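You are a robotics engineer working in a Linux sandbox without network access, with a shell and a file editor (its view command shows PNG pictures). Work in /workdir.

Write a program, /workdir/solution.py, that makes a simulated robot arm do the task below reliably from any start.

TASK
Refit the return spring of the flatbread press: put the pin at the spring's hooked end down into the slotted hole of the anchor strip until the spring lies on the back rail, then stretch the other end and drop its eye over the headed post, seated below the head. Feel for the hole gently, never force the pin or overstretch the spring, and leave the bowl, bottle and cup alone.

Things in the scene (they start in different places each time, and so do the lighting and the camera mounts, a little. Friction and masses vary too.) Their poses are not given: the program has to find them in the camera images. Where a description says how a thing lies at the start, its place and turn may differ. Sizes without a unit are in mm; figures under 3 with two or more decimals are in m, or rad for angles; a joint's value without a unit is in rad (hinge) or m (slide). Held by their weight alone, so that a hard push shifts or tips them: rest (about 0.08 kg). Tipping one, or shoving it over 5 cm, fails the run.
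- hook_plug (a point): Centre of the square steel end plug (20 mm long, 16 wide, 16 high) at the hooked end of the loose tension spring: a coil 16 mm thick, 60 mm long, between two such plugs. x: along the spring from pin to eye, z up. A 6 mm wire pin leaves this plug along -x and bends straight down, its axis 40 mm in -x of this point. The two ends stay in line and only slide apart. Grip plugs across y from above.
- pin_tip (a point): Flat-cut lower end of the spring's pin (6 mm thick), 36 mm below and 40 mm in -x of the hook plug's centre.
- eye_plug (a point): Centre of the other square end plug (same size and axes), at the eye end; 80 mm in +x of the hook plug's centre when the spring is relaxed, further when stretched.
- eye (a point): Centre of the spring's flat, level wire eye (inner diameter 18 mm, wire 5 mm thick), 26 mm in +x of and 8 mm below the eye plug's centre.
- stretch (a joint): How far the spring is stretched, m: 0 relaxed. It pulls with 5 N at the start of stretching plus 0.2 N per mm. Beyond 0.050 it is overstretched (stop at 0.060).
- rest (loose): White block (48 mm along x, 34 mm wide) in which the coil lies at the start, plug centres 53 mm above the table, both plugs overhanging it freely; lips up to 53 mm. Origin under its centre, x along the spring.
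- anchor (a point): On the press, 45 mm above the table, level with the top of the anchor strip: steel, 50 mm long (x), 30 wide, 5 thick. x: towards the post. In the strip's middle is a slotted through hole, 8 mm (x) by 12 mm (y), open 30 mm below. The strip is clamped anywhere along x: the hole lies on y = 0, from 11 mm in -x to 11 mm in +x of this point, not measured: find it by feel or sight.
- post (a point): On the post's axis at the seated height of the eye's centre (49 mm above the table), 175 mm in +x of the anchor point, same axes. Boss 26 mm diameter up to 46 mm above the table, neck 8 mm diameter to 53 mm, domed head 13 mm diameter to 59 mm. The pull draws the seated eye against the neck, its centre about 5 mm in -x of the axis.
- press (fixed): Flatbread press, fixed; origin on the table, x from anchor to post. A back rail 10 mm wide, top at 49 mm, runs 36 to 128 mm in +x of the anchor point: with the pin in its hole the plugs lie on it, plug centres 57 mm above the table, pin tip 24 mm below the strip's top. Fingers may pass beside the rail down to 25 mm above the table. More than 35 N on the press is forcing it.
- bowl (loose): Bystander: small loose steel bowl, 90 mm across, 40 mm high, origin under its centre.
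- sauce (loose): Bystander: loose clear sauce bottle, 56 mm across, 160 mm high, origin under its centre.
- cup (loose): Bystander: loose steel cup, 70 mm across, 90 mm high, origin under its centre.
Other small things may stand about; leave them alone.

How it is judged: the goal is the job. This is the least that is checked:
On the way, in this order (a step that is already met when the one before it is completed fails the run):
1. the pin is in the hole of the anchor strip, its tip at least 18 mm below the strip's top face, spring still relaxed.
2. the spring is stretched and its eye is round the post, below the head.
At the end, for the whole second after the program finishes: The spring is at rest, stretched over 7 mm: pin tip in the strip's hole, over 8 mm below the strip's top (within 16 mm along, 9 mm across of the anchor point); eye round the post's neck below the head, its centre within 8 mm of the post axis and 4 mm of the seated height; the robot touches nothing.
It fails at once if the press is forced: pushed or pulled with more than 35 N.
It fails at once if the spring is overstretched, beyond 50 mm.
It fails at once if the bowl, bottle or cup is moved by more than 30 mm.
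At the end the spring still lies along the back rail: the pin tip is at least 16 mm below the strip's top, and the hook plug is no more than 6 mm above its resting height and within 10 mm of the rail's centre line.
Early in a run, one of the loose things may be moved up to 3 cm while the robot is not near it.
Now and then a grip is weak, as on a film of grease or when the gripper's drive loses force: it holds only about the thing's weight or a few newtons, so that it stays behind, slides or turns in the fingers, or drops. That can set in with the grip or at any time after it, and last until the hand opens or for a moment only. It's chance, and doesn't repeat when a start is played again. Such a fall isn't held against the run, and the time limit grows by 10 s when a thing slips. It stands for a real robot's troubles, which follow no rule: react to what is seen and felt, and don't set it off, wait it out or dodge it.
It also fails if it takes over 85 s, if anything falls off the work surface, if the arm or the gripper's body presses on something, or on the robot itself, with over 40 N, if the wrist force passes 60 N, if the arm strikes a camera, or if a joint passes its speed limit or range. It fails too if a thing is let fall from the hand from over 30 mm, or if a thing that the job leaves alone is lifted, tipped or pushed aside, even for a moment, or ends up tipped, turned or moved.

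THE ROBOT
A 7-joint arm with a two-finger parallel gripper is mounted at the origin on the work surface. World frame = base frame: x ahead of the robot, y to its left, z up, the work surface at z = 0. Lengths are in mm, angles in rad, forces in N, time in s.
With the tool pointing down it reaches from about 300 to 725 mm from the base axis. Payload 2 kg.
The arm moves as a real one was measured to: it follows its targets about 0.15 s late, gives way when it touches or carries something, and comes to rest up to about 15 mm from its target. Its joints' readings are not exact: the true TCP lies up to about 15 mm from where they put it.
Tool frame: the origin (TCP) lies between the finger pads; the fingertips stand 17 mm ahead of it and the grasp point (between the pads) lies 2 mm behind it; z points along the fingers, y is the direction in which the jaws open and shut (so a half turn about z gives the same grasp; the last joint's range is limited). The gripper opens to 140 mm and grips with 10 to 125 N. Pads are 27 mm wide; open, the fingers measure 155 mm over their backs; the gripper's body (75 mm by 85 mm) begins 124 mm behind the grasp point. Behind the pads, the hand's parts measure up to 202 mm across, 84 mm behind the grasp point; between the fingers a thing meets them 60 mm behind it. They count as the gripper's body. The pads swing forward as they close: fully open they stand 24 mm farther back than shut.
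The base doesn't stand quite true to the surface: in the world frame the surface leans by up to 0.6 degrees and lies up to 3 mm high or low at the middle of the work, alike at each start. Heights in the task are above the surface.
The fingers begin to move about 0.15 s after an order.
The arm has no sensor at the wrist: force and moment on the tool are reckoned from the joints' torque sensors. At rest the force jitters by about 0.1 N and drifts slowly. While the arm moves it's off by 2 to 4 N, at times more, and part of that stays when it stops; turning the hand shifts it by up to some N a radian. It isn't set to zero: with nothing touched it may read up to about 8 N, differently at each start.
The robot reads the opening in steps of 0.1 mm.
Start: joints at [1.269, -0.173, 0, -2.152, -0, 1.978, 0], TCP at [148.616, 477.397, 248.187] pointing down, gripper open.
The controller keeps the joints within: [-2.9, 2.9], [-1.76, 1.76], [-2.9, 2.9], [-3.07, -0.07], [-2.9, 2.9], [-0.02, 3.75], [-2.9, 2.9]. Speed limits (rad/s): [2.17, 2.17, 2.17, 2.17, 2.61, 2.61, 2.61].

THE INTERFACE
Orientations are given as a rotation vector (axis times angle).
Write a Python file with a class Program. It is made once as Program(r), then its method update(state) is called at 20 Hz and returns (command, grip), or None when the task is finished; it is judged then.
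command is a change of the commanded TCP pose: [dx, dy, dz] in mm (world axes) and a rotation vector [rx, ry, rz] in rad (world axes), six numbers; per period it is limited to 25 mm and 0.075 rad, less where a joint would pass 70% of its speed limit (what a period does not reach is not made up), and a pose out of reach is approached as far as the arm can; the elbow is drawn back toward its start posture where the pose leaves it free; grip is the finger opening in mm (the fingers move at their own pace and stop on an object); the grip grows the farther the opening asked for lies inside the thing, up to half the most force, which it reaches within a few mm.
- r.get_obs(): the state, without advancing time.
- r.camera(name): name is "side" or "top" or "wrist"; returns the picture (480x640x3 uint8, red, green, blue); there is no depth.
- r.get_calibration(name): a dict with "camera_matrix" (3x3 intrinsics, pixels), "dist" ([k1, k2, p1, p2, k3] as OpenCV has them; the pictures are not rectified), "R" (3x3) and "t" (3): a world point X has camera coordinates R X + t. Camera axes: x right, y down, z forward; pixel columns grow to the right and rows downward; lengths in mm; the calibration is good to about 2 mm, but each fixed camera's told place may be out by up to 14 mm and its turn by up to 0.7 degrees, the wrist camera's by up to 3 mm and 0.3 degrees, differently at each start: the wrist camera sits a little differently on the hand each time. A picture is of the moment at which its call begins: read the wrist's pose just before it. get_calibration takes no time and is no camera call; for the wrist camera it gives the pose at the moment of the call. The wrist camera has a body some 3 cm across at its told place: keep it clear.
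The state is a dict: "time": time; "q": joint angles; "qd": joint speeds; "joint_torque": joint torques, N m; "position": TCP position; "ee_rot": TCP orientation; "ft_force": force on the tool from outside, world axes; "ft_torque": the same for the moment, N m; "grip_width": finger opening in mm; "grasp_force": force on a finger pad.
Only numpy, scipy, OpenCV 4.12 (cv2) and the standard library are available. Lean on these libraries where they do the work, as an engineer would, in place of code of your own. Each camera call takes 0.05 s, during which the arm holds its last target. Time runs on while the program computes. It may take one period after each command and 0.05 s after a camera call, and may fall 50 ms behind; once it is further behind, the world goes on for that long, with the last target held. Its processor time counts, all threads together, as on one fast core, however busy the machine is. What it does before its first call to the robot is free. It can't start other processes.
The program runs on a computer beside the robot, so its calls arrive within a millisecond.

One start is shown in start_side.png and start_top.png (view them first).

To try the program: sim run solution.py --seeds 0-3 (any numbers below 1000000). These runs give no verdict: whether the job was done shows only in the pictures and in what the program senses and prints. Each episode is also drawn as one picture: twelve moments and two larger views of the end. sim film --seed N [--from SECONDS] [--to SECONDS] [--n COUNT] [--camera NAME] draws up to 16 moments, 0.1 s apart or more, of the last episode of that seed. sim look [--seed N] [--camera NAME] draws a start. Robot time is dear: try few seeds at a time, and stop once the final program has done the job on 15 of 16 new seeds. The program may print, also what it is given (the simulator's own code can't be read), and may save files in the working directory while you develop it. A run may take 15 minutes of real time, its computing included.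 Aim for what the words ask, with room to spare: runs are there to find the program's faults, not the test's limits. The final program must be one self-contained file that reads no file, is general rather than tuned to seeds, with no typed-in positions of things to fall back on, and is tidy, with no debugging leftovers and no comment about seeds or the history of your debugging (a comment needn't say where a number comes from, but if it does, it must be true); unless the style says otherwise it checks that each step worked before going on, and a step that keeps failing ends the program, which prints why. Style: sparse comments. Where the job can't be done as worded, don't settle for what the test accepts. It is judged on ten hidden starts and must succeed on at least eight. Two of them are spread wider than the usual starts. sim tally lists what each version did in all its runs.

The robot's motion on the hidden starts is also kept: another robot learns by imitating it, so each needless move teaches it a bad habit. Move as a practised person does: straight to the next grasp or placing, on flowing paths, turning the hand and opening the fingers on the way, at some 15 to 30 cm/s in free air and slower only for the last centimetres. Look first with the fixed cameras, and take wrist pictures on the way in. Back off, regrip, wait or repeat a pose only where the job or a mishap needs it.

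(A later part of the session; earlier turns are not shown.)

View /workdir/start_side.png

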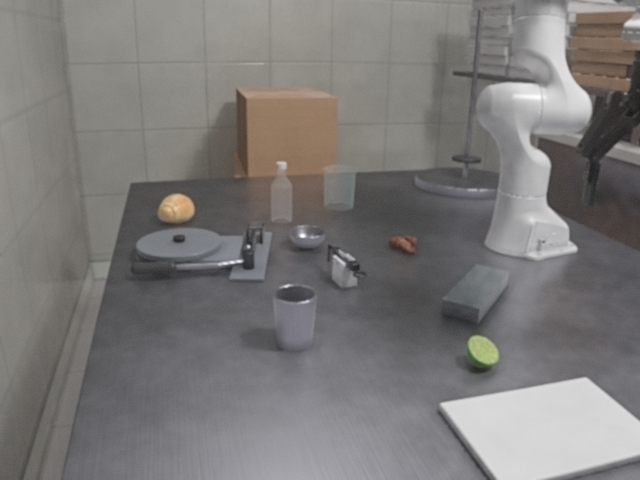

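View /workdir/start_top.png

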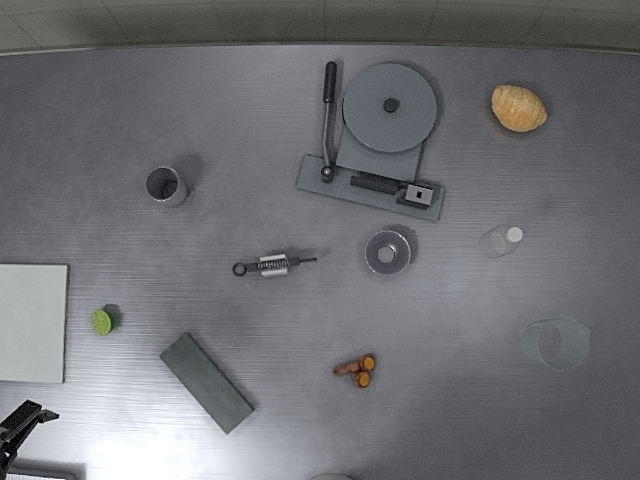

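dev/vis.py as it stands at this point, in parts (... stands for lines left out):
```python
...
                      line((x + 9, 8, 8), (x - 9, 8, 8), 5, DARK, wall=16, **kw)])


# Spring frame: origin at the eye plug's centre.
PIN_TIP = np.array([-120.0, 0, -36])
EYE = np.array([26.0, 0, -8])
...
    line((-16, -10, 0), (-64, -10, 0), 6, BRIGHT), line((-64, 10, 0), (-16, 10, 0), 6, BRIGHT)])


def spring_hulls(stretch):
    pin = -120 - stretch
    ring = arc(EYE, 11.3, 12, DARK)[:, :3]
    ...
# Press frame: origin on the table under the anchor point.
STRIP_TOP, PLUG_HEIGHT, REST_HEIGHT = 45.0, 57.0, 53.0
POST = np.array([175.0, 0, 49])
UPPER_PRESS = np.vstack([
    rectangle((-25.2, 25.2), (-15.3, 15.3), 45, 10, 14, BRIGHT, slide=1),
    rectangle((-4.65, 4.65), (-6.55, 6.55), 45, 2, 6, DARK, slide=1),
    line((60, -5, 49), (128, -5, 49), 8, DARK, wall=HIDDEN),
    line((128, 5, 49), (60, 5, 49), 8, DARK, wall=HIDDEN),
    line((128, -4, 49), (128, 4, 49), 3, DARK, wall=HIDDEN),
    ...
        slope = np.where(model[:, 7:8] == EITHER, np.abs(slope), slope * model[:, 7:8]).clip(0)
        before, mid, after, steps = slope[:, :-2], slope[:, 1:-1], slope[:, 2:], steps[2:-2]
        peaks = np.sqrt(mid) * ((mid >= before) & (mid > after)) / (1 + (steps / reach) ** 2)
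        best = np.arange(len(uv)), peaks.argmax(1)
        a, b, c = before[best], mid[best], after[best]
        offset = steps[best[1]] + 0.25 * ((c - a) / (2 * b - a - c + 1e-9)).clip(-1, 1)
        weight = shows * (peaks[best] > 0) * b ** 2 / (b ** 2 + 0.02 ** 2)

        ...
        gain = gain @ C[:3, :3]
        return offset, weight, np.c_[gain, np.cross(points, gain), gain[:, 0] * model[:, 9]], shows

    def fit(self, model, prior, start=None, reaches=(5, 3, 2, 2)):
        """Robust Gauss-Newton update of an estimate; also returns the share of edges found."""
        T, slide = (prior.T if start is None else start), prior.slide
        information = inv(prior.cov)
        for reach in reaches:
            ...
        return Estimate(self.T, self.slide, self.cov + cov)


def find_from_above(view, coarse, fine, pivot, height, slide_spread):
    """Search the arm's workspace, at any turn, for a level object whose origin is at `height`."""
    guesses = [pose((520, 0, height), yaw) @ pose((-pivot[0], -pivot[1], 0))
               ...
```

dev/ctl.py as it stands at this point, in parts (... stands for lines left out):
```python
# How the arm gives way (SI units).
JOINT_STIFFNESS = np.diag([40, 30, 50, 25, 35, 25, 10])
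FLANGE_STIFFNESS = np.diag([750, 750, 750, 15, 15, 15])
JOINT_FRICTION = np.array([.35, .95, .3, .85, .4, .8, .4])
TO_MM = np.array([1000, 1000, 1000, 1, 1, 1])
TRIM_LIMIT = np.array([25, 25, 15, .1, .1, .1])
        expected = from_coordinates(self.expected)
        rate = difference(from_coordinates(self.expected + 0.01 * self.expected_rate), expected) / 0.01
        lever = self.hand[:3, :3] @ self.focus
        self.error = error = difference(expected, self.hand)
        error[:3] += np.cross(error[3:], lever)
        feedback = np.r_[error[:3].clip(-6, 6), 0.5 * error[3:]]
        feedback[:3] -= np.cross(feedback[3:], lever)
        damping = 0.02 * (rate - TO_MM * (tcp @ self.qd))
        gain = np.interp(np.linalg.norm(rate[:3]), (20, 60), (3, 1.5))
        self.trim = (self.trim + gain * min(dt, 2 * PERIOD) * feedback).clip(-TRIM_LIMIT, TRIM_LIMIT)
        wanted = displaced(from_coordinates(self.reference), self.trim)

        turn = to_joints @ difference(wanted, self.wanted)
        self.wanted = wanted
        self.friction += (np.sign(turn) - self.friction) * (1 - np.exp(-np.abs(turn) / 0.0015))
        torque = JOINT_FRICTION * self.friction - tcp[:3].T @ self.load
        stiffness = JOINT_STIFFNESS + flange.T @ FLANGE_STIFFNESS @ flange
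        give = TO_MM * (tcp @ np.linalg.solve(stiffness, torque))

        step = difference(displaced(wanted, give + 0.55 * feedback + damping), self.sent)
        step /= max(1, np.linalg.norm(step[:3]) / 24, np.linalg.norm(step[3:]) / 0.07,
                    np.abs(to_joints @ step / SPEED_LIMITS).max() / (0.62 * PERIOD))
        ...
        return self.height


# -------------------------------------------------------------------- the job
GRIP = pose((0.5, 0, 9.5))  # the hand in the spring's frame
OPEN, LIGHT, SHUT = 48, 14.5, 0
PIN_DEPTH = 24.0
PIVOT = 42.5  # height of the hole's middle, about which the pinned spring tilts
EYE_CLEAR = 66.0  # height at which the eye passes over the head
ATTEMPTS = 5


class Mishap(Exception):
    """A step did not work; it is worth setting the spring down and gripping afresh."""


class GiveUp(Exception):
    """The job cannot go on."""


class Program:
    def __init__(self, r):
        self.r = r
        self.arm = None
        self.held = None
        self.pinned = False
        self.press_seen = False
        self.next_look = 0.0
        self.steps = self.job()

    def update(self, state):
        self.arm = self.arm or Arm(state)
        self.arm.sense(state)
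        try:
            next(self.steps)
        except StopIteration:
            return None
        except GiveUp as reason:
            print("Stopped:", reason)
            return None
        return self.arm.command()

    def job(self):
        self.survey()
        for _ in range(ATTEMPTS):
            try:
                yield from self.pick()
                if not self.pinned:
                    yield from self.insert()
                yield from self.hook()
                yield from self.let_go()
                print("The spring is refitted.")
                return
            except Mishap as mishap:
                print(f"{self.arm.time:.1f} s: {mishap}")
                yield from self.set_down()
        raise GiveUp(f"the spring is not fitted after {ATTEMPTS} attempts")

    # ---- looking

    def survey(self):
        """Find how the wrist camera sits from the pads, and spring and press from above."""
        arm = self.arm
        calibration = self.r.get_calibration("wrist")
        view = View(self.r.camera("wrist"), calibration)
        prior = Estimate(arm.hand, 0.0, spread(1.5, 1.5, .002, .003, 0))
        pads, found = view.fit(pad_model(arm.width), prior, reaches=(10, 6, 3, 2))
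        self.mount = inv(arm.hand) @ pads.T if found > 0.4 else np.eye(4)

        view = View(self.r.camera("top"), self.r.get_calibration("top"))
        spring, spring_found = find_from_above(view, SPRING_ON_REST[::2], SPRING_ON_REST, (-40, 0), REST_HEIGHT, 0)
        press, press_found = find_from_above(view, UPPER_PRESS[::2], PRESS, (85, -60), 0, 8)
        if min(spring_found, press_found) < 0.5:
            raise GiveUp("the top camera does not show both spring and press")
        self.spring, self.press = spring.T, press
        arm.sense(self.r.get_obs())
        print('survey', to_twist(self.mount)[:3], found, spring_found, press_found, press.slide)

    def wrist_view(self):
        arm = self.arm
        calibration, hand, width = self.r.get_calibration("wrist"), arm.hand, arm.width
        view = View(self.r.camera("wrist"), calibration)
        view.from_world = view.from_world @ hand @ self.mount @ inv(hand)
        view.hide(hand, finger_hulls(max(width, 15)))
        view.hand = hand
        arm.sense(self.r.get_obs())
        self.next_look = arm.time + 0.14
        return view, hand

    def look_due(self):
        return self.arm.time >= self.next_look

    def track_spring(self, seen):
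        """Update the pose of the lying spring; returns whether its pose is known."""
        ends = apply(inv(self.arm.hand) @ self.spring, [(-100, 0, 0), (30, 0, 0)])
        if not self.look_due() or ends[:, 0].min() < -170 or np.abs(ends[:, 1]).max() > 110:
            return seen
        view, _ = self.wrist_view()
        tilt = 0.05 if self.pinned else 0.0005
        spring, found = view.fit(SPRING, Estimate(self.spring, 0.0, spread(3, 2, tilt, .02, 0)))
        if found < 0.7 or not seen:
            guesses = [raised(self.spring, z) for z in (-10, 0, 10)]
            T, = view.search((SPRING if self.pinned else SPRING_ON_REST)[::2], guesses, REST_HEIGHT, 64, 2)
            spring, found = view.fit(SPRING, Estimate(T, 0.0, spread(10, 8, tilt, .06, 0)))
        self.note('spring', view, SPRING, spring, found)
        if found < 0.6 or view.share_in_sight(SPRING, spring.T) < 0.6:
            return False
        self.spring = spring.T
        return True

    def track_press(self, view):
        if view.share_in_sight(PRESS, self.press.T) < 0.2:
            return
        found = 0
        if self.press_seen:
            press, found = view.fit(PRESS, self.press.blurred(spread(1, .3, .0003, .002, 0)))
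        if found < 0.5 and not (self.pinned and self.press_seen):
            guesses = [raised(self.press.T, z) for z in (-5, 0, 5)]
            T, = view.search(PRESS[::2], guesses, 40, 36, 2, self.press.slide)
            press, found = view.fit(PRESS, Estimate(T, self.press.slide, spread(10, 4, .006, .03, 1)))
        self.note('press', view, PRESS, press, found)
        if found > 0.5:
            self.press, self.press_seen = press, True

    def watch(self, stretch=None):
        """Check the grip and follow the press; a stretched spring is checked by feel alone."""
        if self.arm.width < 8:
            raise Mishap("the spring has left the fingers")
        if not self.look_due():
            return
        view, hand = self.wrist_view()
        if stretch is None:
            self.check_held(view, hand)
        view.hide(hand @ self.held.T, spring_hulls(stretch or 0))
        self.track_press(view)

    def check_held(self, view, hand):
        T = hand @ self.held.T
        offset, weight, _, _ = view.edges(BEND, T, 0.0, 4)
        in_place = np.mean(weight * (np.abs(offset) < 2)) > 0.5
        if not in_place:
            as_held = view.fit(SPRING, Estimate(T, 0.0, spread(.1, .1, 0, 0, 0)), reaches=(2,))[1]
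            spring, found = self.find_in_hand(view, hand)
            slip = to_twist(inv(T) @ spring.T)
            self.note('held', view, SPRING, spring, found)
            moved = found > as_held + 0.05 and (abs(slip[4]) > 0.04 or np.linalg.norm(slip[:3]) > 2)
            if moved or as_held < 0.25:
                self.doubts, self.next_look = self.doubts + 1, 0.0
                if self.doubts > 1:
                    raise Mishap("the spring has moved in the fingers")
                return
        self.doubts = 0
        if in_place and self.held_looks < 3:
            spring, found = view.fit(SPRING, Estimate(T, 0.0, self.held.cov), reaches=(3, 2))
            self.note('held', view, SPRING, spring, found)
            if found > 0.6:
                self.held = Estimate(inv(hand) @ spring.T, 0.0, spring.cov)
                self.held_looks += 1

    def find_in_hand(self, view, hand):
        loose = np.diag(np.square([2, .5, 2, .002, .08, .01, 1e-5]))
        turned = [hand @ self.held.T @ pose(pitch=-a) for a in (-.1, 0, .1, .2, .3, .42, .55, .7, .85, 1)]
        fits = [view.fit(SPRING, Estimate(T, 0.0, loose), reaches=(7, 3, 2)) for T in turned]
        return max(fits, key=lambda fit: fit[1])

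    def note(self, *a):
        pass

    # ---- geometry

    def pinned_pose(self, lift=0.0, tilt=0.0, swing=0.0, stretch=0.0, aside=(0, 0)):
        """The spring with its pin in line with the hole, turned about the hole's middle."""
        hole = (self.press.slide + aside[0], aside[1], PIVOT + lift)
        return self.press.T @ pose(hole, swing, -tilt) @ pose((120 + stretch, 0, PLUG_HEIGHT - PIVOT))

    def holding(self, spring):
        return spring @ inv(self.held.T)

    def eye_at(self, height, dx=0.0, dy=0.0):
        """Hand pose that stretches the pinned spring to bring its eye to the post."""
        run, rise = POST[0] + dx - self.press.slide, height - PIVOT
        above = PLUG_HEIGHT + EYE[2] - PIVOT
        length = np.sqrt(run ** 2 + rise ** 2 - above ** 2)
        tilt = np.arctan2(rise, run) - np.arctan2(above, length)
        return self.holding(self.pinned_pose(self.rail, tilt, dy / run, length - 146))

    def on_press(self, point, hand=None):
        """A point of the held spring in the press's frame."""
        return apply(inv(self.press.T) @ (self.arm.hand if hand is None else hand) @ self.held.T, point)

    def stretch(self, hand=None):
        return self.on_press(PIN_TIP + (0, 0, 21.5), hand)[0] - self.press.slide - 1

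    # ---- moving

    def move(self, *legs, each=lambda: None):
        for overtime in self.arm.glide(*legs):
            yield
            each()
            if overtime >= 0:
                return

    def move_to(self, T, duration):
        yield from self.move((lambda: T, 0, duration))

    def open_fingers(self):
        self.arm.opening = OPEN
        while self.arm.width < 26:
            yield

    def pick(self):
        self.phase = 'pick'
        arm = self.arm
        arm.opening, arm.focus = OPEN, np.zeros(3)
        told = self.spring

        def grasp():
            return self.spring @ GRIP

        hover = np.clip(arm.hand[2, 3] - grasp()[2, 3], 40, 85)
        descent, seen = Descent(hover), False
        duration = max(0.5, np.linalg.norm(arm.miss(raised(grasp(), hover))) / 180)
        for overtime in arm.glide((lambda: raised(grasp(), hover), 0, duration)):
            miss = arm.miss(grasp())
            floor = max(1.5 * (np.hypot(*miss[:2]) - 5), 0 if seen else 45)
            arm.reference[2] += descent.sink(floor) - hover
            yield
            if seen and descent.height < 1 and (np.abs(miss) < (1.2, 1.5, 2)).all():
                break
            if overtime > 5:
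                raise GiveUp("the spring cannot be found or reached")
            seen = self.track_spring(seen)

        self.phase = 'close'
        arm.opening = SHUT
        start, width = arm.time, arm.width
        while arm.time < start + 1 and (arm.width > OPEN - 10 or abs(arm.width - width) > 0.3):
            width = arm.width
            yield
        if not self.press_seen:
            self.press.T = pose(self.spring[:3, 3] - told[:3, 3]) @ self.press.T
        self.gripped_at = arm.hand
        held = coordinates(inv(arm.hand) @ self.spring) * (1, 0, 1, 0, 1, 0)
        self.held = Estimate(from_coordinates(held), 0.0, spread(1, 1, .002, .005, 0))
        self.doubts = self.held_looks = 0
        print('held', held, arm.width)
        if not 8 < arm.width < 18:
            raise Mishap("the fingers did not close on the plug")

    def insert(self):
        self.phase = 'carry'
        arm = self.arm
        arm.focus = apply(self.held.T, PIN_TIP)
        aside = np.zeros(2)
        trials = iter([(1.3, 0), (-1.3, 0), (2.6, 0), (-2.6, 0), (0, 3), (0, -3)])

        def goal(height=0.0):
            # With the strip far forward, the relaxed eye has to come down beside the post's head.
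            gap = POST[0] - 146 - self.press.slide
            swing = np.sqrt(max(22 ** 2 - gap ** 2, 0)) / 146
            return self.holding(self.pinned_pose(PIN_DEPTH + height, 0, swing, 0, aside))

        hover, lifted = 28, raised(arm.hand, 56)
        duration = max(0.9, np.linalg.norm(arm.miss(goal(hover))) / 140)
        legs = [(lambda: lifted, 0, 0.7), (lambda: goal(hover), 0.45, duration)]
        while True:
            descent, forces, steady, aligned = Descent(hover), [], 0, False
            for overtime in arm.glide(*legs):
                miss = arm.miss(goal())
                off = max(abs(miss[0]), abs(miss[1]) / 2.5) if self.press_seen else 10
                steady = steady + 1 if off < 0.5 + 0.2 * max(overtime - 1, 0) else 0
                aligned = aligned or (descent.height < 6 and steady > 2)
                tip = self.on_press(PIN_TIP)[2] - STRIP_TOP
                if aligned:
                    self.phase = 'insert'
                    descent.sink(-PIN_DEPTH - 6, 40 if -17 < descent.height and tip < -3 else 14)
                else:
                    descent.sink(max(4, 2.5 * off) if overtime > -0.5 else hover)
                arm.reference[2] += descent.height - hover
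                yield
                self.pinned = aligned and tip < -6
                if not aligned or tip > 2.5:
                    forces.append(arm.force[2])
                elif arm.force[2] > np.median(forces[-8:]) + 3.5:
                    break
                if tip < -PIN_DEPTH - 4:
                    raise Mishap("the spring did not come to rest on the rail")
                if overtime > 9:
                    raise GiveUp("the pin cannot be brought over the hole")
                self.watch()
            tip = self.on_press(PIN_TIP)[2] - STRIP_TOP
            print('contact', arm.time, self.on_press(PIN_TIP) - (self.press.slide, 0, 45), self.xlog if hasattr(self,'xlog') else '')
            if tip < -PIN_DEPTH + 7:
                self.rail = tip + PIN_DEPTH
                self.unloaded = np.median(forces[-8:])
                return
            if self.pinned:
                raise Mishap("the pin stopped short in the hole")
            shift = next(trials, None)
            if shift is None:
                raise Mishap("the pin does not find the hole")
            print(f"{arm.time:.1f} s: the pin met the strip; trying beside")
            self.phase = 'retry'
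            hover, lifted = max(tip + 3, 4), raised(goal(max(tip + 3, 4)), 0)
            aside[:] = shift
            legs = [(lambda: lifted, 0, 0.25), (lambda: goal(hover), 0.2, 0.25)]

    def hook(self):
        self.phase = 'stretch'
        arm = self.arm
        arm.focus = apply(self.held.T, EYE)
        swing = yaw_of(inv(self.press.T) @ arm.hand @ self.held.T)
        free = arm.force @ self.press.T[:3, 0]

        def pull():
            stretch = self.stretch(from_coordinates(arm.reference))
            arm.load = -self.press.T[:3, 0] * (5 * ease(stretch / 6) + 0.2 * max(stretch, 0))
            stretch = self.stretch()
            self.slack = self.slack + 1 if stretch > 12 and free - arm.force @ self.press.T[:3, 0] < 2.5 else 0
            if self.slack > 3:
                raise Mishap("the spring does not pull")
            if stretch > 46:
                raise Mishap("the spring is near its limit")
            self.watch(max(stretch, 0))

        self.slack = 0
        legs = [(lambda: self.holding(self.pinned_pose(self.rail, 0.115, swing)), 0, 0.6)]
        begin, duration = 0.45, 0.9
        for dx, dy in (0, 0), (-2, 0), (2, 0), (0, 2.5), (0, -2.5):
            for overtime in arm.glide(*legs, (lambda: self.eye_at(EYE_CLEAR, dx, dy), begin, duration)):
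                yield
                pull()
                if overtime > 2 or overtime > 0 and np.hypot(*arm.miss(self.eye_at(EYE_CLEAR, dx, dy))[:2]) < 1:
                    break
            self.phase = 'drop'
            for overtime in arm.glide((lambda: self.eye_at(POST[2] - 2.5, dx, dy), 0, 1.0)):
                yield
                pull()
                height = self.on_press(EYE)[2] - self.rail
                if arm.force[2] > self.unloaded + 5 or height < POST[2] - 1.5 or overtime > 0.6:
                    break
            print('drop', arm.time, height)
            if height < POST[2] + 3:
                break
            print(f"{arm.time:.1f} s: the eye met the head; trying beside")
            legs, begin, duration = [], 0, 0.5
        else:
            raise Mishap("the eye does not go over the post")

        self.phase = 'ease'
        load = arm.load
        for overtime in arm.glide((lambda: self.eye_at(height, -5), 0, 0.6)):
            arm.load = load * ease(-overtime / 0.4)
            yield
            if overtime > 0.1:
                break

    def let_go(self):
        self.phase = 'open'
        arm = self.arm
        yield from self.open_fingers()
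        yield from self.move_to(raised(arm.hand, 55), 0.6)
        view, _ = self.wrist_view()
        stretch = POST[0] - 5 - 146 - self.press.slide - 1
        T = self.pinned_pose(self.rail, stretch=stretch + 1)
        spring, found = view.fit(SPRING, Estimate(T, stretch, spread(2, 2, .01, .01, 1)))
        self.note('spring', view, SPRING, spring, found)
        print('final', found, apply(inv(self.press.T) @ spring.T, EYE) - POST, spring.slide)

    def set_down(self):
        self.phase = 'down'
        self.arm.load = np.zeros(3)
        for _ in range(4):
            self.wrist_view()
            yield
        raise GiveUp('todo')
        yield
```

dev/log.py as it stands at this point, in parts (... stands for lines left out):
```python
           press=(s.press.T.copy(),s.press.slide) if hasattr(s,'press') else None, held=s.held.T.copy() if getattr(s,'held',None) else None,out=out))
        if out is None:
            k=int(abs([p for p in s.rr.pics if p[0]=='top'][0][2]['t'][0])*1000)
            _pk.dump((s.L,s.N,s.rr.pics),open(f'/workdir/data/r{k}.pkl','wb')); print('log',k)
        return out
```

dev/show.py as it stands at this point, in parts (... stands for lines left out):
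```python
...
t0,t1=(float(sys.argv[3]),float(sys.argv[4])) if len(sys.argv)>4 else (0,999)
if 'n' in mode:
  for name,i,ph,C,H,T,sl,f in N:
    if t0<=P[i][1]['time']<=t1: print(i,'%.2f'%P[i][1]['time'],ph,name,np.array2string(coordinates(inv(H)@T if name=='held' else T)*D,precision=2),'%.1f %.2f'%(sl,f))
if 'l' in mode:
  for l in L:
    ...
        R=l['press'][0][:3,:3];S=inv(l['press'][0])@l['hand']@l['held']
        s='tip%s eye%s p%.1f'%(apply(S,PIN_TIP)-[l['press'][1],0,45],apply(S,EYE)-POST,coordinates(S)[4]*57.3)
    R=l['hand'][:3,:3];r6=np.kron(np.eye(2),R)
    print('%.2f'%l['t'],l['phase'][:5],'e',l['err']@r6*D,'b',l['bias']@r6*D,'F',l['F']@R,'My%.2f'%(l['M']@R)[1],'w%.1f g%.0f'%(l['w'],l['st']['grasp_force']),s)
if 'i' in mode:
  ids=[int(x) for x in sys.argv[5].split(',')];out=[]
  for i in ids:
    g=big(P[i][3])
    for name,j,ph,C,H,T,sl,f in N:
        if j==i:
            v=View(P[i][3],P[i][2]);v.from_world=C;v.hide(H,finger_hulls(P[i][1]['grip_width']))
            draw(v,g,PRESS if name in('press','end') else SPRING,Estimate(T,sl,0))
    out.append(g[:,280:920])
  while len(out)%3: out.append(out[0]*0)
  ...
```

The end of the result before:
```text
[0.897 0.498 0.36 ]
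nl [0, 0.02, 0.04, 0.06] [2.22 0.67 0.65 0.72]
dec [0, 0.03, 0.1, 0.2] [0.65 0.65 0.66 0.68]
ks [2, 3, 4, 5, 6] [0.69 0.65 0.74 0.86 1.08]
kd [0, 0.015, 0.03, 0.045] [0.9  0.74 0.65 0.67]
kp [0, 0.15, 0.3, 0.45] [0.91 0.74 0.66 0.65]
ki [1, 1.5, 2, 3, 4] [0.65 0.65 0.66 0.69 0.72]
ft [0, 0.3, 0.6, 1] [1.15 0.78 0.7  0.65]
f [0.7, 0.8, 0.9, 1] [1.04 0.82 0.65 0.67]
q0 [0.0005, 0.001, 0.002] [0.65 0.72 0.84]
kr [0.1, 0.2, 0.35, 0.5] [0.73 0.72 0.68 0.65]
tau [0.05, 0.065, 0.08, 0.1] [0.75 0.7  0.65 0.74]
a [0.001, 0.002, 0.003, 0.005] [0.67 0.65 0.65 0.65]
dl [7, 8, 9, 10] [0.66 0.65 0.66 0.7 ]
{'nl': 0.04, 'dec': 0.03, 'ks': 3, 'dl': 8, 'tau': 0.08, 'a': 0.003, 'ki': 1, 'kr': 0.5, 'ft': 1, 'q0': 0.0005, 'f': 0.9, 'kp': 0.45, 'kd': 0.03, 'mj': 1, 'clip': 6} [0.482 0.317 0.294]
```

```bash
cd /workdir; python3 - <<'E'
v=open('dev/vis.py').read()
a=v.index("# Spring frame");b=v.index("def spring_hulls")
v=v[:a]+'''def rolled(model, angle):
    R = pose(roll=angle)[:3, :3]
    return np.hstack([model[:, :3] @ R.T, model[:, 3:6] @ R.T, model[:, 6:]])


# Spring frame: origin at the eye plug's centre.
PIN_TIP = np.array([-120.0, 0, -36])
EYE = np.array([26.0, 0, -8])
LENGTH = EYE[0] - PIN_TIP[0]
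BEND = arc((-120, 0, 0), 0, 6, DARK, (130, 230), radius=3, slide=-1)
BODY = np.vstack([
    plug(0), plug(-80, slide=-1),
    line((-90, 8, 8), (-90, 4, 8), 3, DARK, wall=16, slide=-1),
    line((-90, -4, 8), (-90, -8, 8), 3, DARK, wall=16, slide=-1),
    wire((-117, 0, 0), (-94, 0, 0), 8, 3, slide=-1)])
RING = np.vstack([arc(EYE, 11.3, 18, DARK, (-125, 125), radius=2.5),
                  arc(EYE, 11.3, 14, DARK, (115, -115), radius=2.5)])
SPRING = np.vstack([BODY, BEND, RING])
SPRING_ON_REST = np.vstack([
    SPRING,
    line((-64, -17, 0), (-16, -17, 0), 6, BRIGHT), line((-16, 17, 0), (-64, 17, 0), 6, BRIGHT),
    line((-16, -10, 0), (-64, -10, 0), 6, BRIGHT), line((-64, 10, 0), (-16, 10, 0), 6, BRIGHT)])
# A spring that has fallen lies on either side; its frame keeps z up.
SPRING_ON_SIDE = [
    np.vstack([BODY, rolled(wire((-120, 0, -35), (-120, 0, -5), 10, 3), side * np.pi / 2),
               wire((15, 8 * side, 6), (39, 8 * side, 6), 5, 3),
               wire((-68, 0, 0), (-12, 0, 0), 8, 8)]) for side in (1, -1)]


'''+v[b:]
v=v.replace('''UPPER_PRESS = np.vstack([
    rectangle((-25.2, 25.2), (-15.3, 15.3), 45, 10, 14, BRIGHT, slide=1),
    rectangle((-4.65, 4.65), (-6.55, 6.55), 45, 2, 6, DARK, slide=1),
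''','''STRIP = np.vstack([rectangle((-25.2, 25.2), (-15.3, 15.3), 45, 10, 14, BRIGHT, slide=1),
                   rectangle((-4.65, 4.65), (-6.55, 6.55), 45, 2, 6, DARK, slide=1)])
UPPER_PRESS = np.vstack([
    STRIP,
''')
v=v.replace('''    def fit(self, model, prior, start=None, reaches=(5, 3, 2, 2)):''','''    def support(self, model, T, slide=0.0, within=1.5):
        """The share of the model's visible edges that the picture bears out."""
        offset, weight, _, shows = self.edges(model, T, slide, 3)
        return (weight * (np.abs(offset) < within)).sum() / max(shows.sum(), len(model) / 4)

    def fit(self, model, prior, reaches=(5, 3, 2, 2)):''').replace("T, slide = (prior.T if start is None else start), prior.slide","T, slide = prior.T, prior.slide")
a=v.index("def find_from_above")
v=v[:a]+'''def find_from_above(view, coarse, fine, middle, height, slide_spread=0):
    """Search the workspace, at any turn, for a level object whose origin is at `height`."""
    guesses = [pose((520, 0, height), yaw) @ pose((-middle[0], -middle[1], 0))
               for yaw in np.radians(np.arange(0, 360, 5))]
    plane = height + np.median(coarse[:, 2])
    fits = [view.fit(fine, Estimate(T, 0.0, spread(20, 3, .003, .1, slide_spread)))
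            for T in view.search(coarse, guesses, plane, (300, 400), 4, count=4)]
    return best(fits)


def best(fits):
    return max(fits, key=lambda fit: fit[1])
'''
v=v.replace("best = np.arange(len(uv)), peaks.argmax(1)","peak = np.arange(len(uv)), peaks.argmax(1)").replace("[best]","[peak]").replace("steps[best[1]]","steps[peak[1]]")
c=open('dev/ctl.py').read()
c=c[:c.index("# -------------------------------------------------------------------- the job")]
c=c.replace("[.35, .95, .3, .85, .4, .8, .4]","[.63, 1.12, .38, .93, .77, .93, .47]").replace("damping = 0.02","damping = 0.03").replace("0.55 * feedback","0.4 * feedback").replace("(3, 1.5))","(3, 1.3))").replace("/ 0.002\n","/ 0.003\n")
c=c.replace("self.error = error =","error =")
c=c.replace('''        turn = to_joints @ difference(wanted, self.wanted)
        self.wanted = wanted
        self.friction += (np.sign(turn) - self.friction) * (1 - np.exp(-np.abs(turn) / 0.0015))
''','''        # Friction opposes each joint's last turn, the drawing back of the elbow included.
        elbow = -0.04 * self.q[2] * (np.eye(7) - to_joints * TO_MM @ tcp)[2]
        turn = to_joints @ difference(wanted, self.wanted) + elbow
        self.wanted = wanted
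        self.friction *= 0.97
        self.friction += (np.sign(turn) - self.friction) * (1 - np.exp(-np.abs(turn) / 0.001))
''')
job='''# -------------------------------------------------------------------- the job
GRIP = pose((0.5, 0, 9.5))  # the hand in the spring's frame
SIDE_GRIP = pose((-3, 0, 10))
OPEN, LIGHT, SHUT = 48, 14.5, 0
EMPTY = 8  # a smaller opening means that the plug is not between the pads
PIN_DEPTH = 24.0
PIVOT = 42.5  # height of the hole's middle, about which the pinned spring tilts
EYE_CLEAR = 65.0  # height at which the eye passes over the head
ATTEMPTS = 6


class Mishap(Exception):
    """A step did not work; it is worth setting the spring down and gripping afresh."""


class GiveUp(Exception):
    """The job cannot go on."""


class Program:
    def __init__(self, r):
        self.r = r
        self.arm = None
        self.mount = np.eye(4)  # correction of the wrist camera's told place
        self.press = None
        self.spring = None  # pose of the spring where it lies
        self.rest = None  # pose of the spring in its rest
        self.held = None  # pose of the spring in the hand
        self.on_side = None  # the spring's model while it lies on its side
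        self.pinned = self.press_seen = self.hole_seen = False
        self.rail = 0.0  # height of the rail as felt, above where it was seen
        self.free_force = np.zeros(3)
        self.next_look = 0.0
        self.doubts = 0
        self.steps = self.job()

    def update(self, state):
        self.arm = self.arm or Arm(state)
        self.arm.sense(state)
        try:
            next(self.steps)
        except StopIteration:
            return None
        except GiveUp as reason:
            print("Stopped:", reason)
            return None
        return self.arm.command()

    def job(self):
        out_of_sight = self.arm.hand
        self.calibrate_wrist_camera()
        self.survey()
        for _ in range(ATTEMPTS):
            try:
                if self.on_side is not None:
                    yield from self.stand_upright()
                yield from self.pick()
                if not self.pinned:
                    yield from self.insert()
                yield from self.hook()
            except Mishap as mishap:
                self.report(mishap)
                yield from self.set_down()
            yield from self.let_go()
            where = self.find_below()
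            if where == "hooked":
                self.report("the spring is refitted")
                return
            if where is None:
                self.report("the spring is not under the hand; looking from above")
                yield from self.travel(out_of_sight, out_of_sight[2, 3] - 60)
                self.survey()
        raise GiveUp(f"the spring is not fitted after {ATTEMPTS} attempts")

    def report(self, message):
        print(f"{self.arm.time:.1f} s: {message}")

    # ---- looking

    def take(self, camera):
        calibration = self.r.get_calibration(camera)
        view = View(self.r.camera(camera), calibration)
        self.arm.sense(self.r.get_obs())
        self.next_look = self.arm.time + 0.14
        return view

    def look_due(self):
        return self.arm.time >= self.next_look

    def wrist_view(self):
        self.arm.sense(self.r.get_obs())
        hand, width = self.arm.hand, self.arm.width
        view = self.take("wrist")
        view.from_world = view.from_world @ hand @ self.mount @ inv(hand)
        view.hide(hand, finger_hulls(max(width, 15)))
        return view, hand

    def calibrate_wrist_camera(self):
        hand = self.arm.hand
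        prior = Estimate(hand, 0.0, spread(1.5, 1.5, .002, .003, 0))
        pads, found = self.take("wrist").fit(pad_model(self.arm.width), prior, reaches=(10, 6, 3, 2))
        if found > 0.4:
            self.mount = inv(hand) @ pads.T

    def survey(self):
        """Find the spring, and the press if it is not yet known, with the top camera."""
        view = self.take("top")
        spring, found = find_from_above(view, SPRING_ON_REST[::2], SPRING_ON_REST, (-40, 0), REST_HEIGHT)
        self.on_side, self.pinned = None, False
        if self.rest is not None:
            for model in SPRING_ON_SIDE:
                fallen, share = find_from_above(view, model[::2], model, (-40, 0), 16)
                if share > found:
                    spring, found, self.on_side = fallen, share, model
        if found < 0.6:
            raise GiveUp("the top camera does not show the spring")
        self.spring = spring.T
        if self.press is None:
            self.press, found = find_from_above(view, UPPER_PRESS[::2], PRESS, (85, -60), 0, 8)
            if found < 0.45:
                raise GiveUp("the top camera does not show the press")

    def fit_lying(self, view, T, search):
        """Fit the lying spring near pose T; returns its pose, or None."""
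        model = SPRING if self.on_side is None else self.on_side
        in_rest = self.on_side is None and not self.pinned
        tilt = 0.0005 if in_rest else 0.04
        spring, found = view.fit(model, Estimate(T, 0.0, spread(3, 2, tilt, .02, 0)))
        if search or found < 0.7:
            guesses = [raised(T, z) @ pose(yaw=turn) for z in (-10, 0, 10) for turn in (-.06, 0, .06)]
            hit, = view.search((SPRING_ON_REST if in_rest else model)[::2], guesses, T[2, 3], 64, 2)
            spring, found = view.fit(model, Estimate(hit, 0.0, spread(10, 8, tilt, .06, 0)))
        if found > (0.6 if in_rest else 0.45) and view.share_in_sight(model, spring.T) > 0.6:
            return spring.T
        return None

    def track_spring(self, seen):
        """Update the pose of the lying spring; returns whether its pose is known."""
        ends = apply(inv(self.arm.hand) @ self.spring, [(-100, 0, 0), (30, 0, 0)])
        if not self.look_due() or ends[:, 0].min() < -170 or np.abs(ends[:, 1]).max() > 110:
            return seen
        spring = self.fit_lying(self.wrist_view()[0], self.spring, not seen)
        if spring is not None:
            self.spring = spring
        return spring is not None

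    def track_press(self, view):
        if view.share_in_sight(PRESS, self.press.T) < 0.2:
            return
        press, found = view.fit(PRESS, self.press.blurred(spread(1, .3, .0003, .002, 0)))
        strip = view.support(STRIP, press.T, press.slide)
        doubtful = found < 0.5 or (strip < 0.4 and view.share_in_sight(STRIP, press.T) > 0.5)
        if not self.pinned and (doubtful or not self.press_seen):
            guesses = [raised(self.press.T, z) for z in (-5, 0, 5)]
            T, = view.search(PRESS[::2], guesses, 40, 46, 2, self.press.slide)
            press, found = view.fit(PRESS, Estimate(T, self.press.slide, spread(10, 4, .006, .03, 1)))
            strip = view.support(STRIP, press.T, press.slide)
            if found < 0.6 or np.sqrt(press.cov[0, 0] + press.cov[1, 1]) > 1.2:
                found = 0
        self.hole_seen = found > 0.5 and strip > 0.5
        if found > 0.5:
            self.press, self.press_seen = press, True

    def watch(self, stretch=None):
        """Check the grip and follow the press; a stretched spring is checked by feel alone."""
        if self.arm.width < EMPTY:
            raise Mishap("the spring has left the fingers")
        if not self.look_due():
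            return
        view, hand = self.wrist_view()
        if stretch is None:
            self.doubts = self.doubts + 1 if self.has_slipped(view, hand) else 0
            if self.doubts > 1:
                raise Mishap("the spring has moved in the fingers")
        if self.doubts:
            self.next_look = 0.0
            return
        view.hide(hand @ self.held, spring_hulls(stretch or 0))
        self.track_press(view)

    def has_slipped(self, view, hand):
        T = hand @ self.held
        if view.support(BEND, T, within=2) > 0.5:
            return False
        as_held = view.support(SPRING, T, within=1)
        spring, found = self.find_in_hand(view, hand)
        slip = to_twist(inv(T) @ spring.T)
        moved = abs(slip[4]) > 0.04 or np.linalg.norm(slip[:3]) > 1.5
        return as_held < 0.25 or (moved and found > as_held + 0.08)

    def find_in_hand(self, view, hand):
        loose = np.diag(np.square([2, .5, 2, .002, .08, .01, 1e-5]))
        turned = [hand @ self.held @ pose(pitch=-a) for a in (-.1, 0, .1, .2, .3, .42, .55, .7, .85, 1)]
        return best(view.fit(SPRING, Estimate(T, 0.0, loose), reaches=(7, 3, 2)) for T in turned)

    def find_below(self):
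        """After letting go: is the spring "hooked", or "lying" where it can be gripped again?"""
        view, _ = self.wrist_view()
        if self.on_side is not None:
            return None
        if not self.pinned:
            spring = self.fit_lying(view, self.spring, True)
            if spring is None:
                return None
            self.spring = spring
            return "lying"

        stretch = POST[0] - 5 - LENGTH - self.press.slide
        prior = Estimate(self.pinned_pose(self.rail, stretch=stretch), stretch - 1, spread(2, 1, .005, .01, 1))
        _, hooked = view.fit(SPRING, prior)
        guesses = [self.pinned_pose(self.rail, tilt, swing)
                   for tilt in (-.12, 0, .07) for swing in np.arange(-.2, .21, .025)]
        spring, relaxed = best(view.fit(SPRING, Estimate(T, 0.0, spread(2, 1.5, .03, .02, 0)))
                               for T in view.search(SPRING, guesses, PLUG_HEIGHT, 4, 2, count=4))
        if max(hooked, relaxed) < 0.4:
            return None
        self.spring = spring.T
        return "hooked" if hooked > relaxed else "lying"

    # ---- geometry

    def pinned_pose(self, lift=0.0, tilt=0.0, swing=0.0, stretch=0.0, aside=(0, 0)):
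        """The spring with its pin in line with the hole, turned about the hole's middle."""
        hole = (self.press.slide + aside[0], aside[1], PIVOT + lift)
        plug_centre = (stretch - PIN_TIP[0], 0, PLUG_HEIGHT - PIVOT)
        return self.press.T @ pose(hole, swing, -tilt) @ pose(plug_centre)

    def laid_swing(self):
        """With the strip far forward, the relaxed eye has to lie beside the post's head."""
        gap = POST[0] - LENGTH - self.press.slide
        return np.sqrt(max(22 ** 2 - gap ** 2, 0)) / LENGTH

    def holding(self, spring):
        return spring @ inv(self.held)

    def eye_at(self, height, dx=0.0, dy=0.0):
        """Hand pose that stretches the pinned spring to bring its eye to the post."""
        run, rise = POST[0] + dx - self.press.slide, height - PIVOT
        above = PLUG_HEIGHT + EYE[2] - PIVOT
        length = np.sqrt(run ** 2 + rise ** 2 - above ** 2)
        tilt = np.arctan2(rise, run) - np.arctan2(above, length)
        return self.holding(self.pinned_pose(self.rail, tilt, dy / run, length - LENGTH))

    def on_press(self, point, hand=None):
        """A point of the held spring in the press's frame."""
        hand = self.arm.hand if hand is None else hand
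        return apply(inv(self.press.T) @ hand @ self.held, point)

    def stretch(self, hand=None):
        in_hole = (PIN_TIP[0], 0, PIVOT - PLUG_HEIGHT)
        return self.on_press(in_hole, hand)[0] - self.press.slide - 1

    def pull(self):
        return (self.free_force - self.arm.force) @ self.press.T[:3, 0]

    # ---- moving

    def move(self, *legs):
        for overtime in self.arm.glide(*legs):
            yield
            if overtime >= 0:
                return

    def travel(self, T, height):
        """Up to `height`, over to T and down or up to it, in one flowing move."""
        here = from_coordinates(self.arm.reference)
        up, over = (raised(X, max(height - X[2, 3], 0)) for X in (here, T))
        rise, cross = (0.4 + np.linalg.norm(difference(*pair)[:3]) / 230 for pair in ((up, here), (over, up)))
        yield from self.move((lambda: up, 0, rise), (lambda: over, 0.6 * rise, cross),
                             (lambda: T, 0.6 * rise + 0.8 * cross, 0.4 + (over[2, 3] - T[2, 3]) / 150))

    def lower_to(self, T, limit=6):
        """Move slowly to T, stopping early if the hand meets a firm support."""
        free = self.arm.force[2]
        for overtime in self.arm.glide((lambda: T, 0, 0.4 + np.linalg.norm(self.arm.miss(T)) / 50)):
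            yield
            if self.arm.force[2] > free + limit:
                self.arm.reference = coordinates(self.arm.hand)
                return
            if overtime > 0.2:
                return

    def let_go(self):
        arm = self.arm
        arm.opening, arm.load = OPEN, np.zeros(3)
        deadline = arm.time + 1
        while arm.width < 20:
            if arm.time > deadline:
                raise GiveUp("the fingers do not open")
            yield
        above = raised(arm.hand, 50)
        yield from self.move((lambda: above, 0, 0.7))

    # ---- the steps

    def pick(self):
        """Come down on the eye plug, steering by the wrist camera, and grip it."""
        arm = self.arm
        arm.opening, arm.focus = OPEN, np.zeros(3)
        told = self.spring

        def grasp():
            if self.on_side is None:
                return self.spring @ GRIP
            return pose(self.spring[:3, 3], yaw_of(self.spring)) @ SIDE_GRIP

        hover = np.clip(arm.hand[2, 3] - grasp()[2, 3], 40, 85 if self.on_side is None else 125)
        descent, seen = Descent(hover), False
        duration = max(0.5, np.linalg.norm(arm.miss(raised(grasp(), hover))) / 180)
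        for overtime in arm.glide((lambda: raised(grasp(), hover), 0, duration)):
            miss = arm.miss(grasp())
            floor = max(1.5 * (np.hypot(*miss[:2]) - 5), 0 if seen else min(hover, 60))
            arm.reference[2] += descent.sink(floor) - hover
            yield
            if seen and descent.height < 1 and (np.abs(miss) < (1.2, 1.5, 4)).all():
                break
            if overtime > 4:
                raise Mishap("the hand does not get to the spring")
            if descent.height > 6:
                seen = self.track_spring(seen)

        self.free_force = arm.force
        arm.opening = SHUT
        deadline, width = arm.time + 1, arm.width
        while arm.time < deadline and (arm.width > OPEN - 10 or abs(arm.width - width) > 2):
            width = arm.width
            yield
        if not EMPTY < arm.width < 19:
            raise Mishap("the fingers did not close on the plug")
        self.held = from_coordinates(coordinates(inv(arm.hand) @ self.spring) * (1, 0, 1, 0, 1, 0))
        self.doubts = 0
        if self.on_side is not None:
            return
        view, hand = self.wrist_view()
        spring, found = view.fit(SPRING, Estimate(hand @ self.held, 0.0, spread(1.5, .7, .002, .005, 0)))
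        if found > 0.5:
            self.held = inv(hand) @ spring.T
        if not self.pinned:
            self.rest = self.spring
        if not self.press_seen:
            self.press.T = pose(self.spring[:3, 3] - told[:3, 3]) @ self.press.T

    def insert(self):
        """Carry the spring over, feel the pin into the hole and lower until the rail bears."""
        arm = self.arm
        arm.focus = apply(self.held, PIN_TIP)
        aside = np.zeros(2)

        def goal(tip_height=0.0):
            return self.holding(self.pinned_pose(PIN_DEPTH + tip_height, 0, self.laid_swing(), 0, aside))

        hover, lifted = 28, raised(arm.hand, 56)
        duration = max(0.9, np.linalg.norm(arm.miss(goal(hover))) / 140)
        legs = [(lambda: lifted, 0, 0.75), (lambda: goal(hover), 0.45, duration)]
        for next_try in (1.3, 0), (-1.3, 0), (2.6, 0), (-2.6, 0), (0, 3), (0, -3), None:
            tip = yield from self.lower_pin(legs, goal, hover)
            if tip < 7 - PIN_DEPTH:
                self.rail = tip + PIN_DEPTH
                return
            if self.pinned:
                raise Mishap("the pin stopped short in the hole")
            if next_try is None:
                raise Mishap("the pin does not find the hole")
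            self.report("the pin met the strip; feeling beside")
            hover = max(tip + 3, 4)
            lifted, aside[:] = goal(hover), next_try
            legs = [(lambda: lifted, 0, 0.25), (lambda: goal(hover), 0.2, 0.25)]

    def lower_pin(self, legs, goal, hover):
        """Sink as the pin comes into line; returns the tip's height over the strip at first touch."""
        arm = self.arm
        descent, forces, steady, in_line = Descent(hover), [], 0, False
        for overtime in arm.glide(*legs):
            miss = arm.miss(goal())
            off = max(abs(miss[0]), abs(miss[1]) / 2.5) if self.hole_seen else 8
            steady = steady + 1 if off < 0.5 + 0.2 * max(overtime - 1, 0) else 0
            in_line = in_line or (descent.height < 8 and steady > 2)
            tip = self.on_press(PIN_TIP)[2] - STRIP_TOP
            if in_line:
                descent.sink(-PIN_DEPTH - 7, 40 if tip < -2 and descent.height > -17 else 15)
            elif overtime > -0.5:
                descent.sink(max(6, 2.5 * off))
            arm.reference[2] += descent.height - hover
            yield
            if not in_line:
                forces.append(arm.force)
            else:
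                self.free_force = np.median(forces[-8:], axis=0)
                self.pinned = tip < -6
                if arm.force[2] > self.free_force[2] + 3.5:
                    return self.on_press(PIN_TIP)[2] - STRIP_TOP
                if tip < -PIN_DEPTH - 5:
                    raise Mishap("the spring did not come to rest on the rail")
            if overtime > 9:
                raise Mishap("the pin does not come into line with the hole")
            self.watch()

    def hook(self):
        """Raise the eye end, stretch, lower the eye over the head and let the post take the pull."""
        arm = self.arm
        arm.focus = apply(self.held, EYE)
        swing = yaw_of(inv(self.press.T) @ arm.hand @ self.held)
        tilted = (lambda: self.holding(self.pinned_pose(self.rail, 0.11, swing)), 0, 0.55)
        lead_in, begin, duration = [tilted], 0.4, 0.9
        for dx, dy in (0, 0), (-2, 0), (2, 0), (0, 2.5), (0, -2.5):
            def above():
                return self.eye_at(EYE_CLEAR, dx, dy)

            def in_line(overtime):
                return overtime > 2 or overtime > -0.1 and np.hypot(*arm.miss(above())[:2]) < 1.2

            def seated(overtime):
                low = self.on_press(EYE)[2] - self.rail < POST[2] - 2
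                return low or overtime > 0.6 or arm.force[2] > self.free_force[2] + 5

            yield from self.move_stretched([*lead_in, (above, begin, duration)], in_line)
            yield from self.move_stretched([(lambda: self.eye_at(POST[2] - 3, dx, dy), 0, 0.9)], seated)
            height = self.on_press(EYE)[2] - self.rail
            if height < POST[2] + 2.5:
                break
            self.report("the eye met the head; feeling beside")
            lead_in, begin, duration = [], 0, 0.5
        else:
            back = [(lambda: self.eye_at(EYE_CLEAR), 0, 0.5), (tilted[0], 0.5, 0.9)]
            yield from self.move_stretched(back, lambda overtime: overtime > 0.2)
            raise Mishap("the eye does not go over the post")

        load = arm.load
        for overtime in arm.glide((lambda: self.eye_at(height, -5), 0, 0.45)):
            arm.load = load * ease(-overtime / 0.35)
            yield
            if overtime > 0.15:
                break
        if self.on_press(EYE)[0] < POST[0] - 10:
            raise Mishap("the post does not take the pull")

    def move_stretched(self, legs, done):
        arm, slack = self.arm, 0
        for overtime in arm.glide(*legs):
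            planned = self.stretch(from_coordinates(arm.reference))
            arm.load = -self.press.T[:3, 0] * (5 * ease(planned / 6) + 0.2 * max(planned, 0))
            yield
            stretch = self.stretch()
            slack = slack + 1 if stretch > 8 and self.pull() < 2.5 else 0
            if slack > 2:
                raise Mishap("the spring does not pull")
            if stretch > 46:
                raise Mishap("the hand has gone too far")
            if done(overtime):
                return
            self.watch(max(stretch, 0))

    # ---- after a mishap

    def set_down(self):
        """Give a spring that is still in the fingers a support, so that it can be let go."""
        arm = self.arm
        arm.load = np.zeros(3)
        if not EMPTY < arm.width < 19 or self.on_side is not None:
            return
        if not self.pinned:
            spring, _ = self.find_in_hand(*self.wrist_view())
            tip = apply(inv(self.press.T) @ spring.T, PIN_TIP) - (self.press.slide, 0, STRIP_TOP)
            self.pinned = np.hypot(*tip[:2]) < 8 and tip[2] < -6
        if not self.pinned:
            yield from self.return_to_rest()
        elif self.stretch() < 5:
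            yield from self.lower_to(self.holding(self.pinned_pose(self.rail, 0, self.laid_swing())))

    def return_to_rest(self):
        """Stand the pin of a drooping spring on the table, and swing the coil down into the rest."""
        arm = self.arm
        arm.focus = np.zeros(3)
        home = self.holding(self.rest)
        if np.linalg.norm(arm.miss(home)[:2]) > 15:
            reach = np.hypot(PIN_TIP[0], PIN_TIP[2])
            standing = np.arcsin(REST_HEIGHT / reach)

            def swung(angle):
                return self.holding(self.rest @ pose(reach * np.array(
                    [np.cos(angle) - np.cos(standing), 0, np.sin(angle) - np.sin(standing)])))

            high = raised(home, reach + 10)
            yield from self.travel(high, high[2, 3])
            if arm.width < EMPTY:
                return
            spring, _ = self.find_in_hand(*self.wrist_view())
            tip = apply(spring.T, PIN_TIP) - spring.T[:3, 3]
            angle = max(np.arcsin(-tip[2] / reach), standing)
            yield from self.travel(raised(swung(angle), 15), high[2, 3])
            arm.opening = LIGHT
            for step in np.arange(angle, standing + 0.05, -0.25):
                yield from self.lower_to(swung(step), 10)
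        arm.opening = LIGHT
        yield from self.lower_to(home, 10)

    def stand_upright(self):
        """Put a fallen spring back in its rest and turn its pin down between the pads."""
        arm = self.arm
        yield from self.pick()
        home = self.holding(self.rest)
        yield from self.travel(raised(home, 25), home[2, 3] + 50)
        if arm.width < EMPTY:
            raise Mishap("the spring has left the fingers")
        yield from self.lower_to(home)
        self.on_side, self.spring = None, self.rest
        yield from self.let_go()

        astride = self.rest @ pose((PIN_TIP[0], 0, -12))
        yield from self.travel(raised(astride, 45), astride[2, 3] + 65)
        yield from self.lower_to(astride)
        for opening in np.r_[np.linspace(OPEN, 6.5, 20), np.full(5, 6.5)]:
            arm.opening = opening
            yield
        yield from self.let_go()
'''
open('solution.py','w').write(v+c+job)
E
cat > dev/log.py <<'E'

import pickle as _pk, sys as _sys
_Base = Program
_N=[];_pics=[]
class _Robot:
    def __init__(s, r): s.r=r
    def __getattr__(s, k): return getattr(s.r, k)
    def camera(s, n):
        st=s.r.get_obs(); c=s.r.get_calibration(n); im=s.r.camera(n); _pics.append((n,st,c,im)); return im
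_fit=View.fit
def _logfit(v,model,prior,**kw):
    e,f=_fit(v,model,prior,**kw);fr=_sys._getframe(1);nm=fr.f_code.co_name
    if nm[0]=='<': nm='multi'
    st=_pics[-1][1]
    _N.append((nm,len(_pics)-1,model,v.from_world,from_twist(np.r_[st['position'],st['ee_rot']])@FLIP,e.T.copy(),e.slide,f));return e,f
View.fit=_logfit
FAULT=None
class Program(_Base):
    def __init__(s, r):
        np.set_printoptions(suppress=True,precision=2,linewidth=200)
        _Base.__init__(s, _Robot(r)); s.L=[]; s.mem={};_N.clear();_pics.clear()
    def phase(s):
        g=s.steps;n=[]
        while g is not None: n.append(g.gi_code.co_name);g=g.gi_yieldfrom
        return '/'.join(n[1:])
    def update(s, st):
        try: out=_Base.update(s, st)
        except Exception:
            import traceback; traceback.print_exc(); out=None
        a=s.arm;ph=s.phase()
        if out is not None and FAULT: out=FAULT(s,st,ph,out)
        err=difference(from_coordinates(a.expected),a.hand);err[:3]+=np.cross(err[3:],a.hand[:3,:3]@a.focus)
        s.L.append(dict(st=st,t=a.time,phase=ph,ref=a.reference.copy(),hand=a.hand.copy(),bias=a.trim.copy(),err=err,F=a.force,M=st['ft_torque'],w=a.width,
           press=(s.press.T.copy(),s.press.slide) if s.press else None, held=s.held,out=out))
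        if out is None:
            k=int(abs([p for p in _pics if p[0]=='top'][0][2]['t'][0])*1000)
            _pk.dump((s.L,_N,_pics),open(f'/workdir/data/r{k}.pkl','wb'))
            tips=[(l['t'],apply(inv(l['press'][0])@l['hand']@l['held'],PIN_TIP)-[l['press'][1],0,45]) for l in s.L if l['phase'].startswith('insert')]
            ent=[p for t,p in tips[25:] if -1<p[2]<3]
            print('log',k,'h %.1f rail %.1f'%(s.press.slide,s.rail),'held',coordinates(s.held)[:3] if s.held is not None else None,'entry',np.mean(ent,0)[:2] if ent else None,'end',[round(n[-1],2) for n in _N[-5:]],'gmin',min([l['st']['grasp_force'] for l in s.L if l['phase'][:4] in('inse','hook')] or [0]))
        return out
E
python3 - <<'E'
s=open('/workdir/dev/show.py').read()
s=s.replace("print(i,'%.2f'%P[i][1]['time'],ph,name,","print(i,'%.2f'%P[i][1]['time'],name,").replace("if name=='held'","if name in('pick','multi')").replace("l['phase'][:5]","l['phase'][:12]")
s=s.replace("""    for name,j,ph,C,H,T,sl,f in N:
        if j==i:""","""    sel={}
    for n in N:
        if n[1]==i and (n[0]!='multi' or n[-1]>sel.get('multi',[0])[-1]): sel[n[0]]=n
    for name,j,ph,C,H,T,sl,f in sel.values():
        if j==i:""").replace("PRESS if name in('press','end') else SPRING","ph").replace("v.hide(H,finger_hulls(P[i][1]['grip_width']))","P[i][0]=='wrist' and v.hide(H,finger_hulls(max(15,P[i][1]['grip_width'])))")
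open('/workdir/dev/show.py','w').write(s)
E
cat > dev/run.sh <<'E'
cd /workdir; cat solution.py dev/log.py $2 > dev/all.py; sim run dev/all.py --seeds $1 | grep -v -e drawn -e printed: | sed 's/peaks (.*limit)://'
E
sh dev/run.sh 6-11
```

```text
seed 6: ran (16.52 s, 0.28 s of it while the program computed)
   {'wrist_N': 9.98, 'joint_speed': 0.45}
    15.1 s: the spring is refitted
    log 2588 h 11.1 rail 0.7 held [ 0.95 -0.04 -8.61] entry [-0.1   0.64] end [np.float64(0.6), np.float64(0.43), np.float64(0.47), np.float64(0.41), np.float64(0.49)] gmin 62.77356548700482
seed 7: ran (18.3 s, 0.25 s of it while the program computed)
   {'wrist_N': 13.37, 'joint_speed': 0.29}
    16.9 s: the spring is refitted
    log 21483 h -6.3 rail 3.2 held [ 0.18 -0.22 -9.77] entry [-0.1  0.2] end [np.float64(0.53), np.float64(0.43), np.float64(0.4), np.float64(0.4), np.float64(0.37)] gmin 62.27577745914459
seed 8: ran (15.29 s, 0.24 s of it while the program computed)
   {'wrist_N': 9.81, 'joint_speed': 0.34}
    13.9 s: the spring is refitted
    log 8037 h 6.9 rail 1.5 held [-0.95 -0.09 -8.74] entry [-0.06  0.39] end [np.float64(0.61), np.float64(0.36), np.float64(0.35), np.float64(0.33), np.float64(0.35)] gmin 62.615784807130694
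seed 9: ran (16.4 s, 0.2 s of it while the program computed)
   {'wrist_N': 10.56, 'joint_speed': 0.28}
    15.0 s: the spring is refitted
    log 31206 h 3.9 rail 0.7 held [ 0.54  0.3  -8.88] entry [0.27 0.05] end [np.float64(0.63), np.float64(0.55), np.float64(0.49), np.float64(0.52), np.float64(0.5)] gmin 62.58850981481373
seed 10: ran (15.66 s, 0.21 s of it while the program computed)
   {'wrist_N': 11.44, 'joint_speed': 0.26}
    14.3 s: the spring is refitted
    log 66958 h -0.9 rail 1.6 held [-0.15  0.23 -9.22] entry [0.26 0.34] end [np.float64(0.59), np.float64(0.47), np.float64(0.47), np.float64(0.53), np.float64(0.49)] gmin 62.62147571425885
seed 11: ran (16.51 s, 0.21 s of it while the program computed)
   {'wrist_N': 12.99, 'joint_speed': 0.35}
    15.1 s: the spring is refitted
    log 40030 h -7.9 rail 1.4 held [ 0.43 -0.03 -8.38] entry [0.01 0.34] end [np.float64(0.56), np.float64(0.32), np.float64(0.42), np.float64(0.25), np.float64(0.44)] gmin 62.58500402793288
6 run
```

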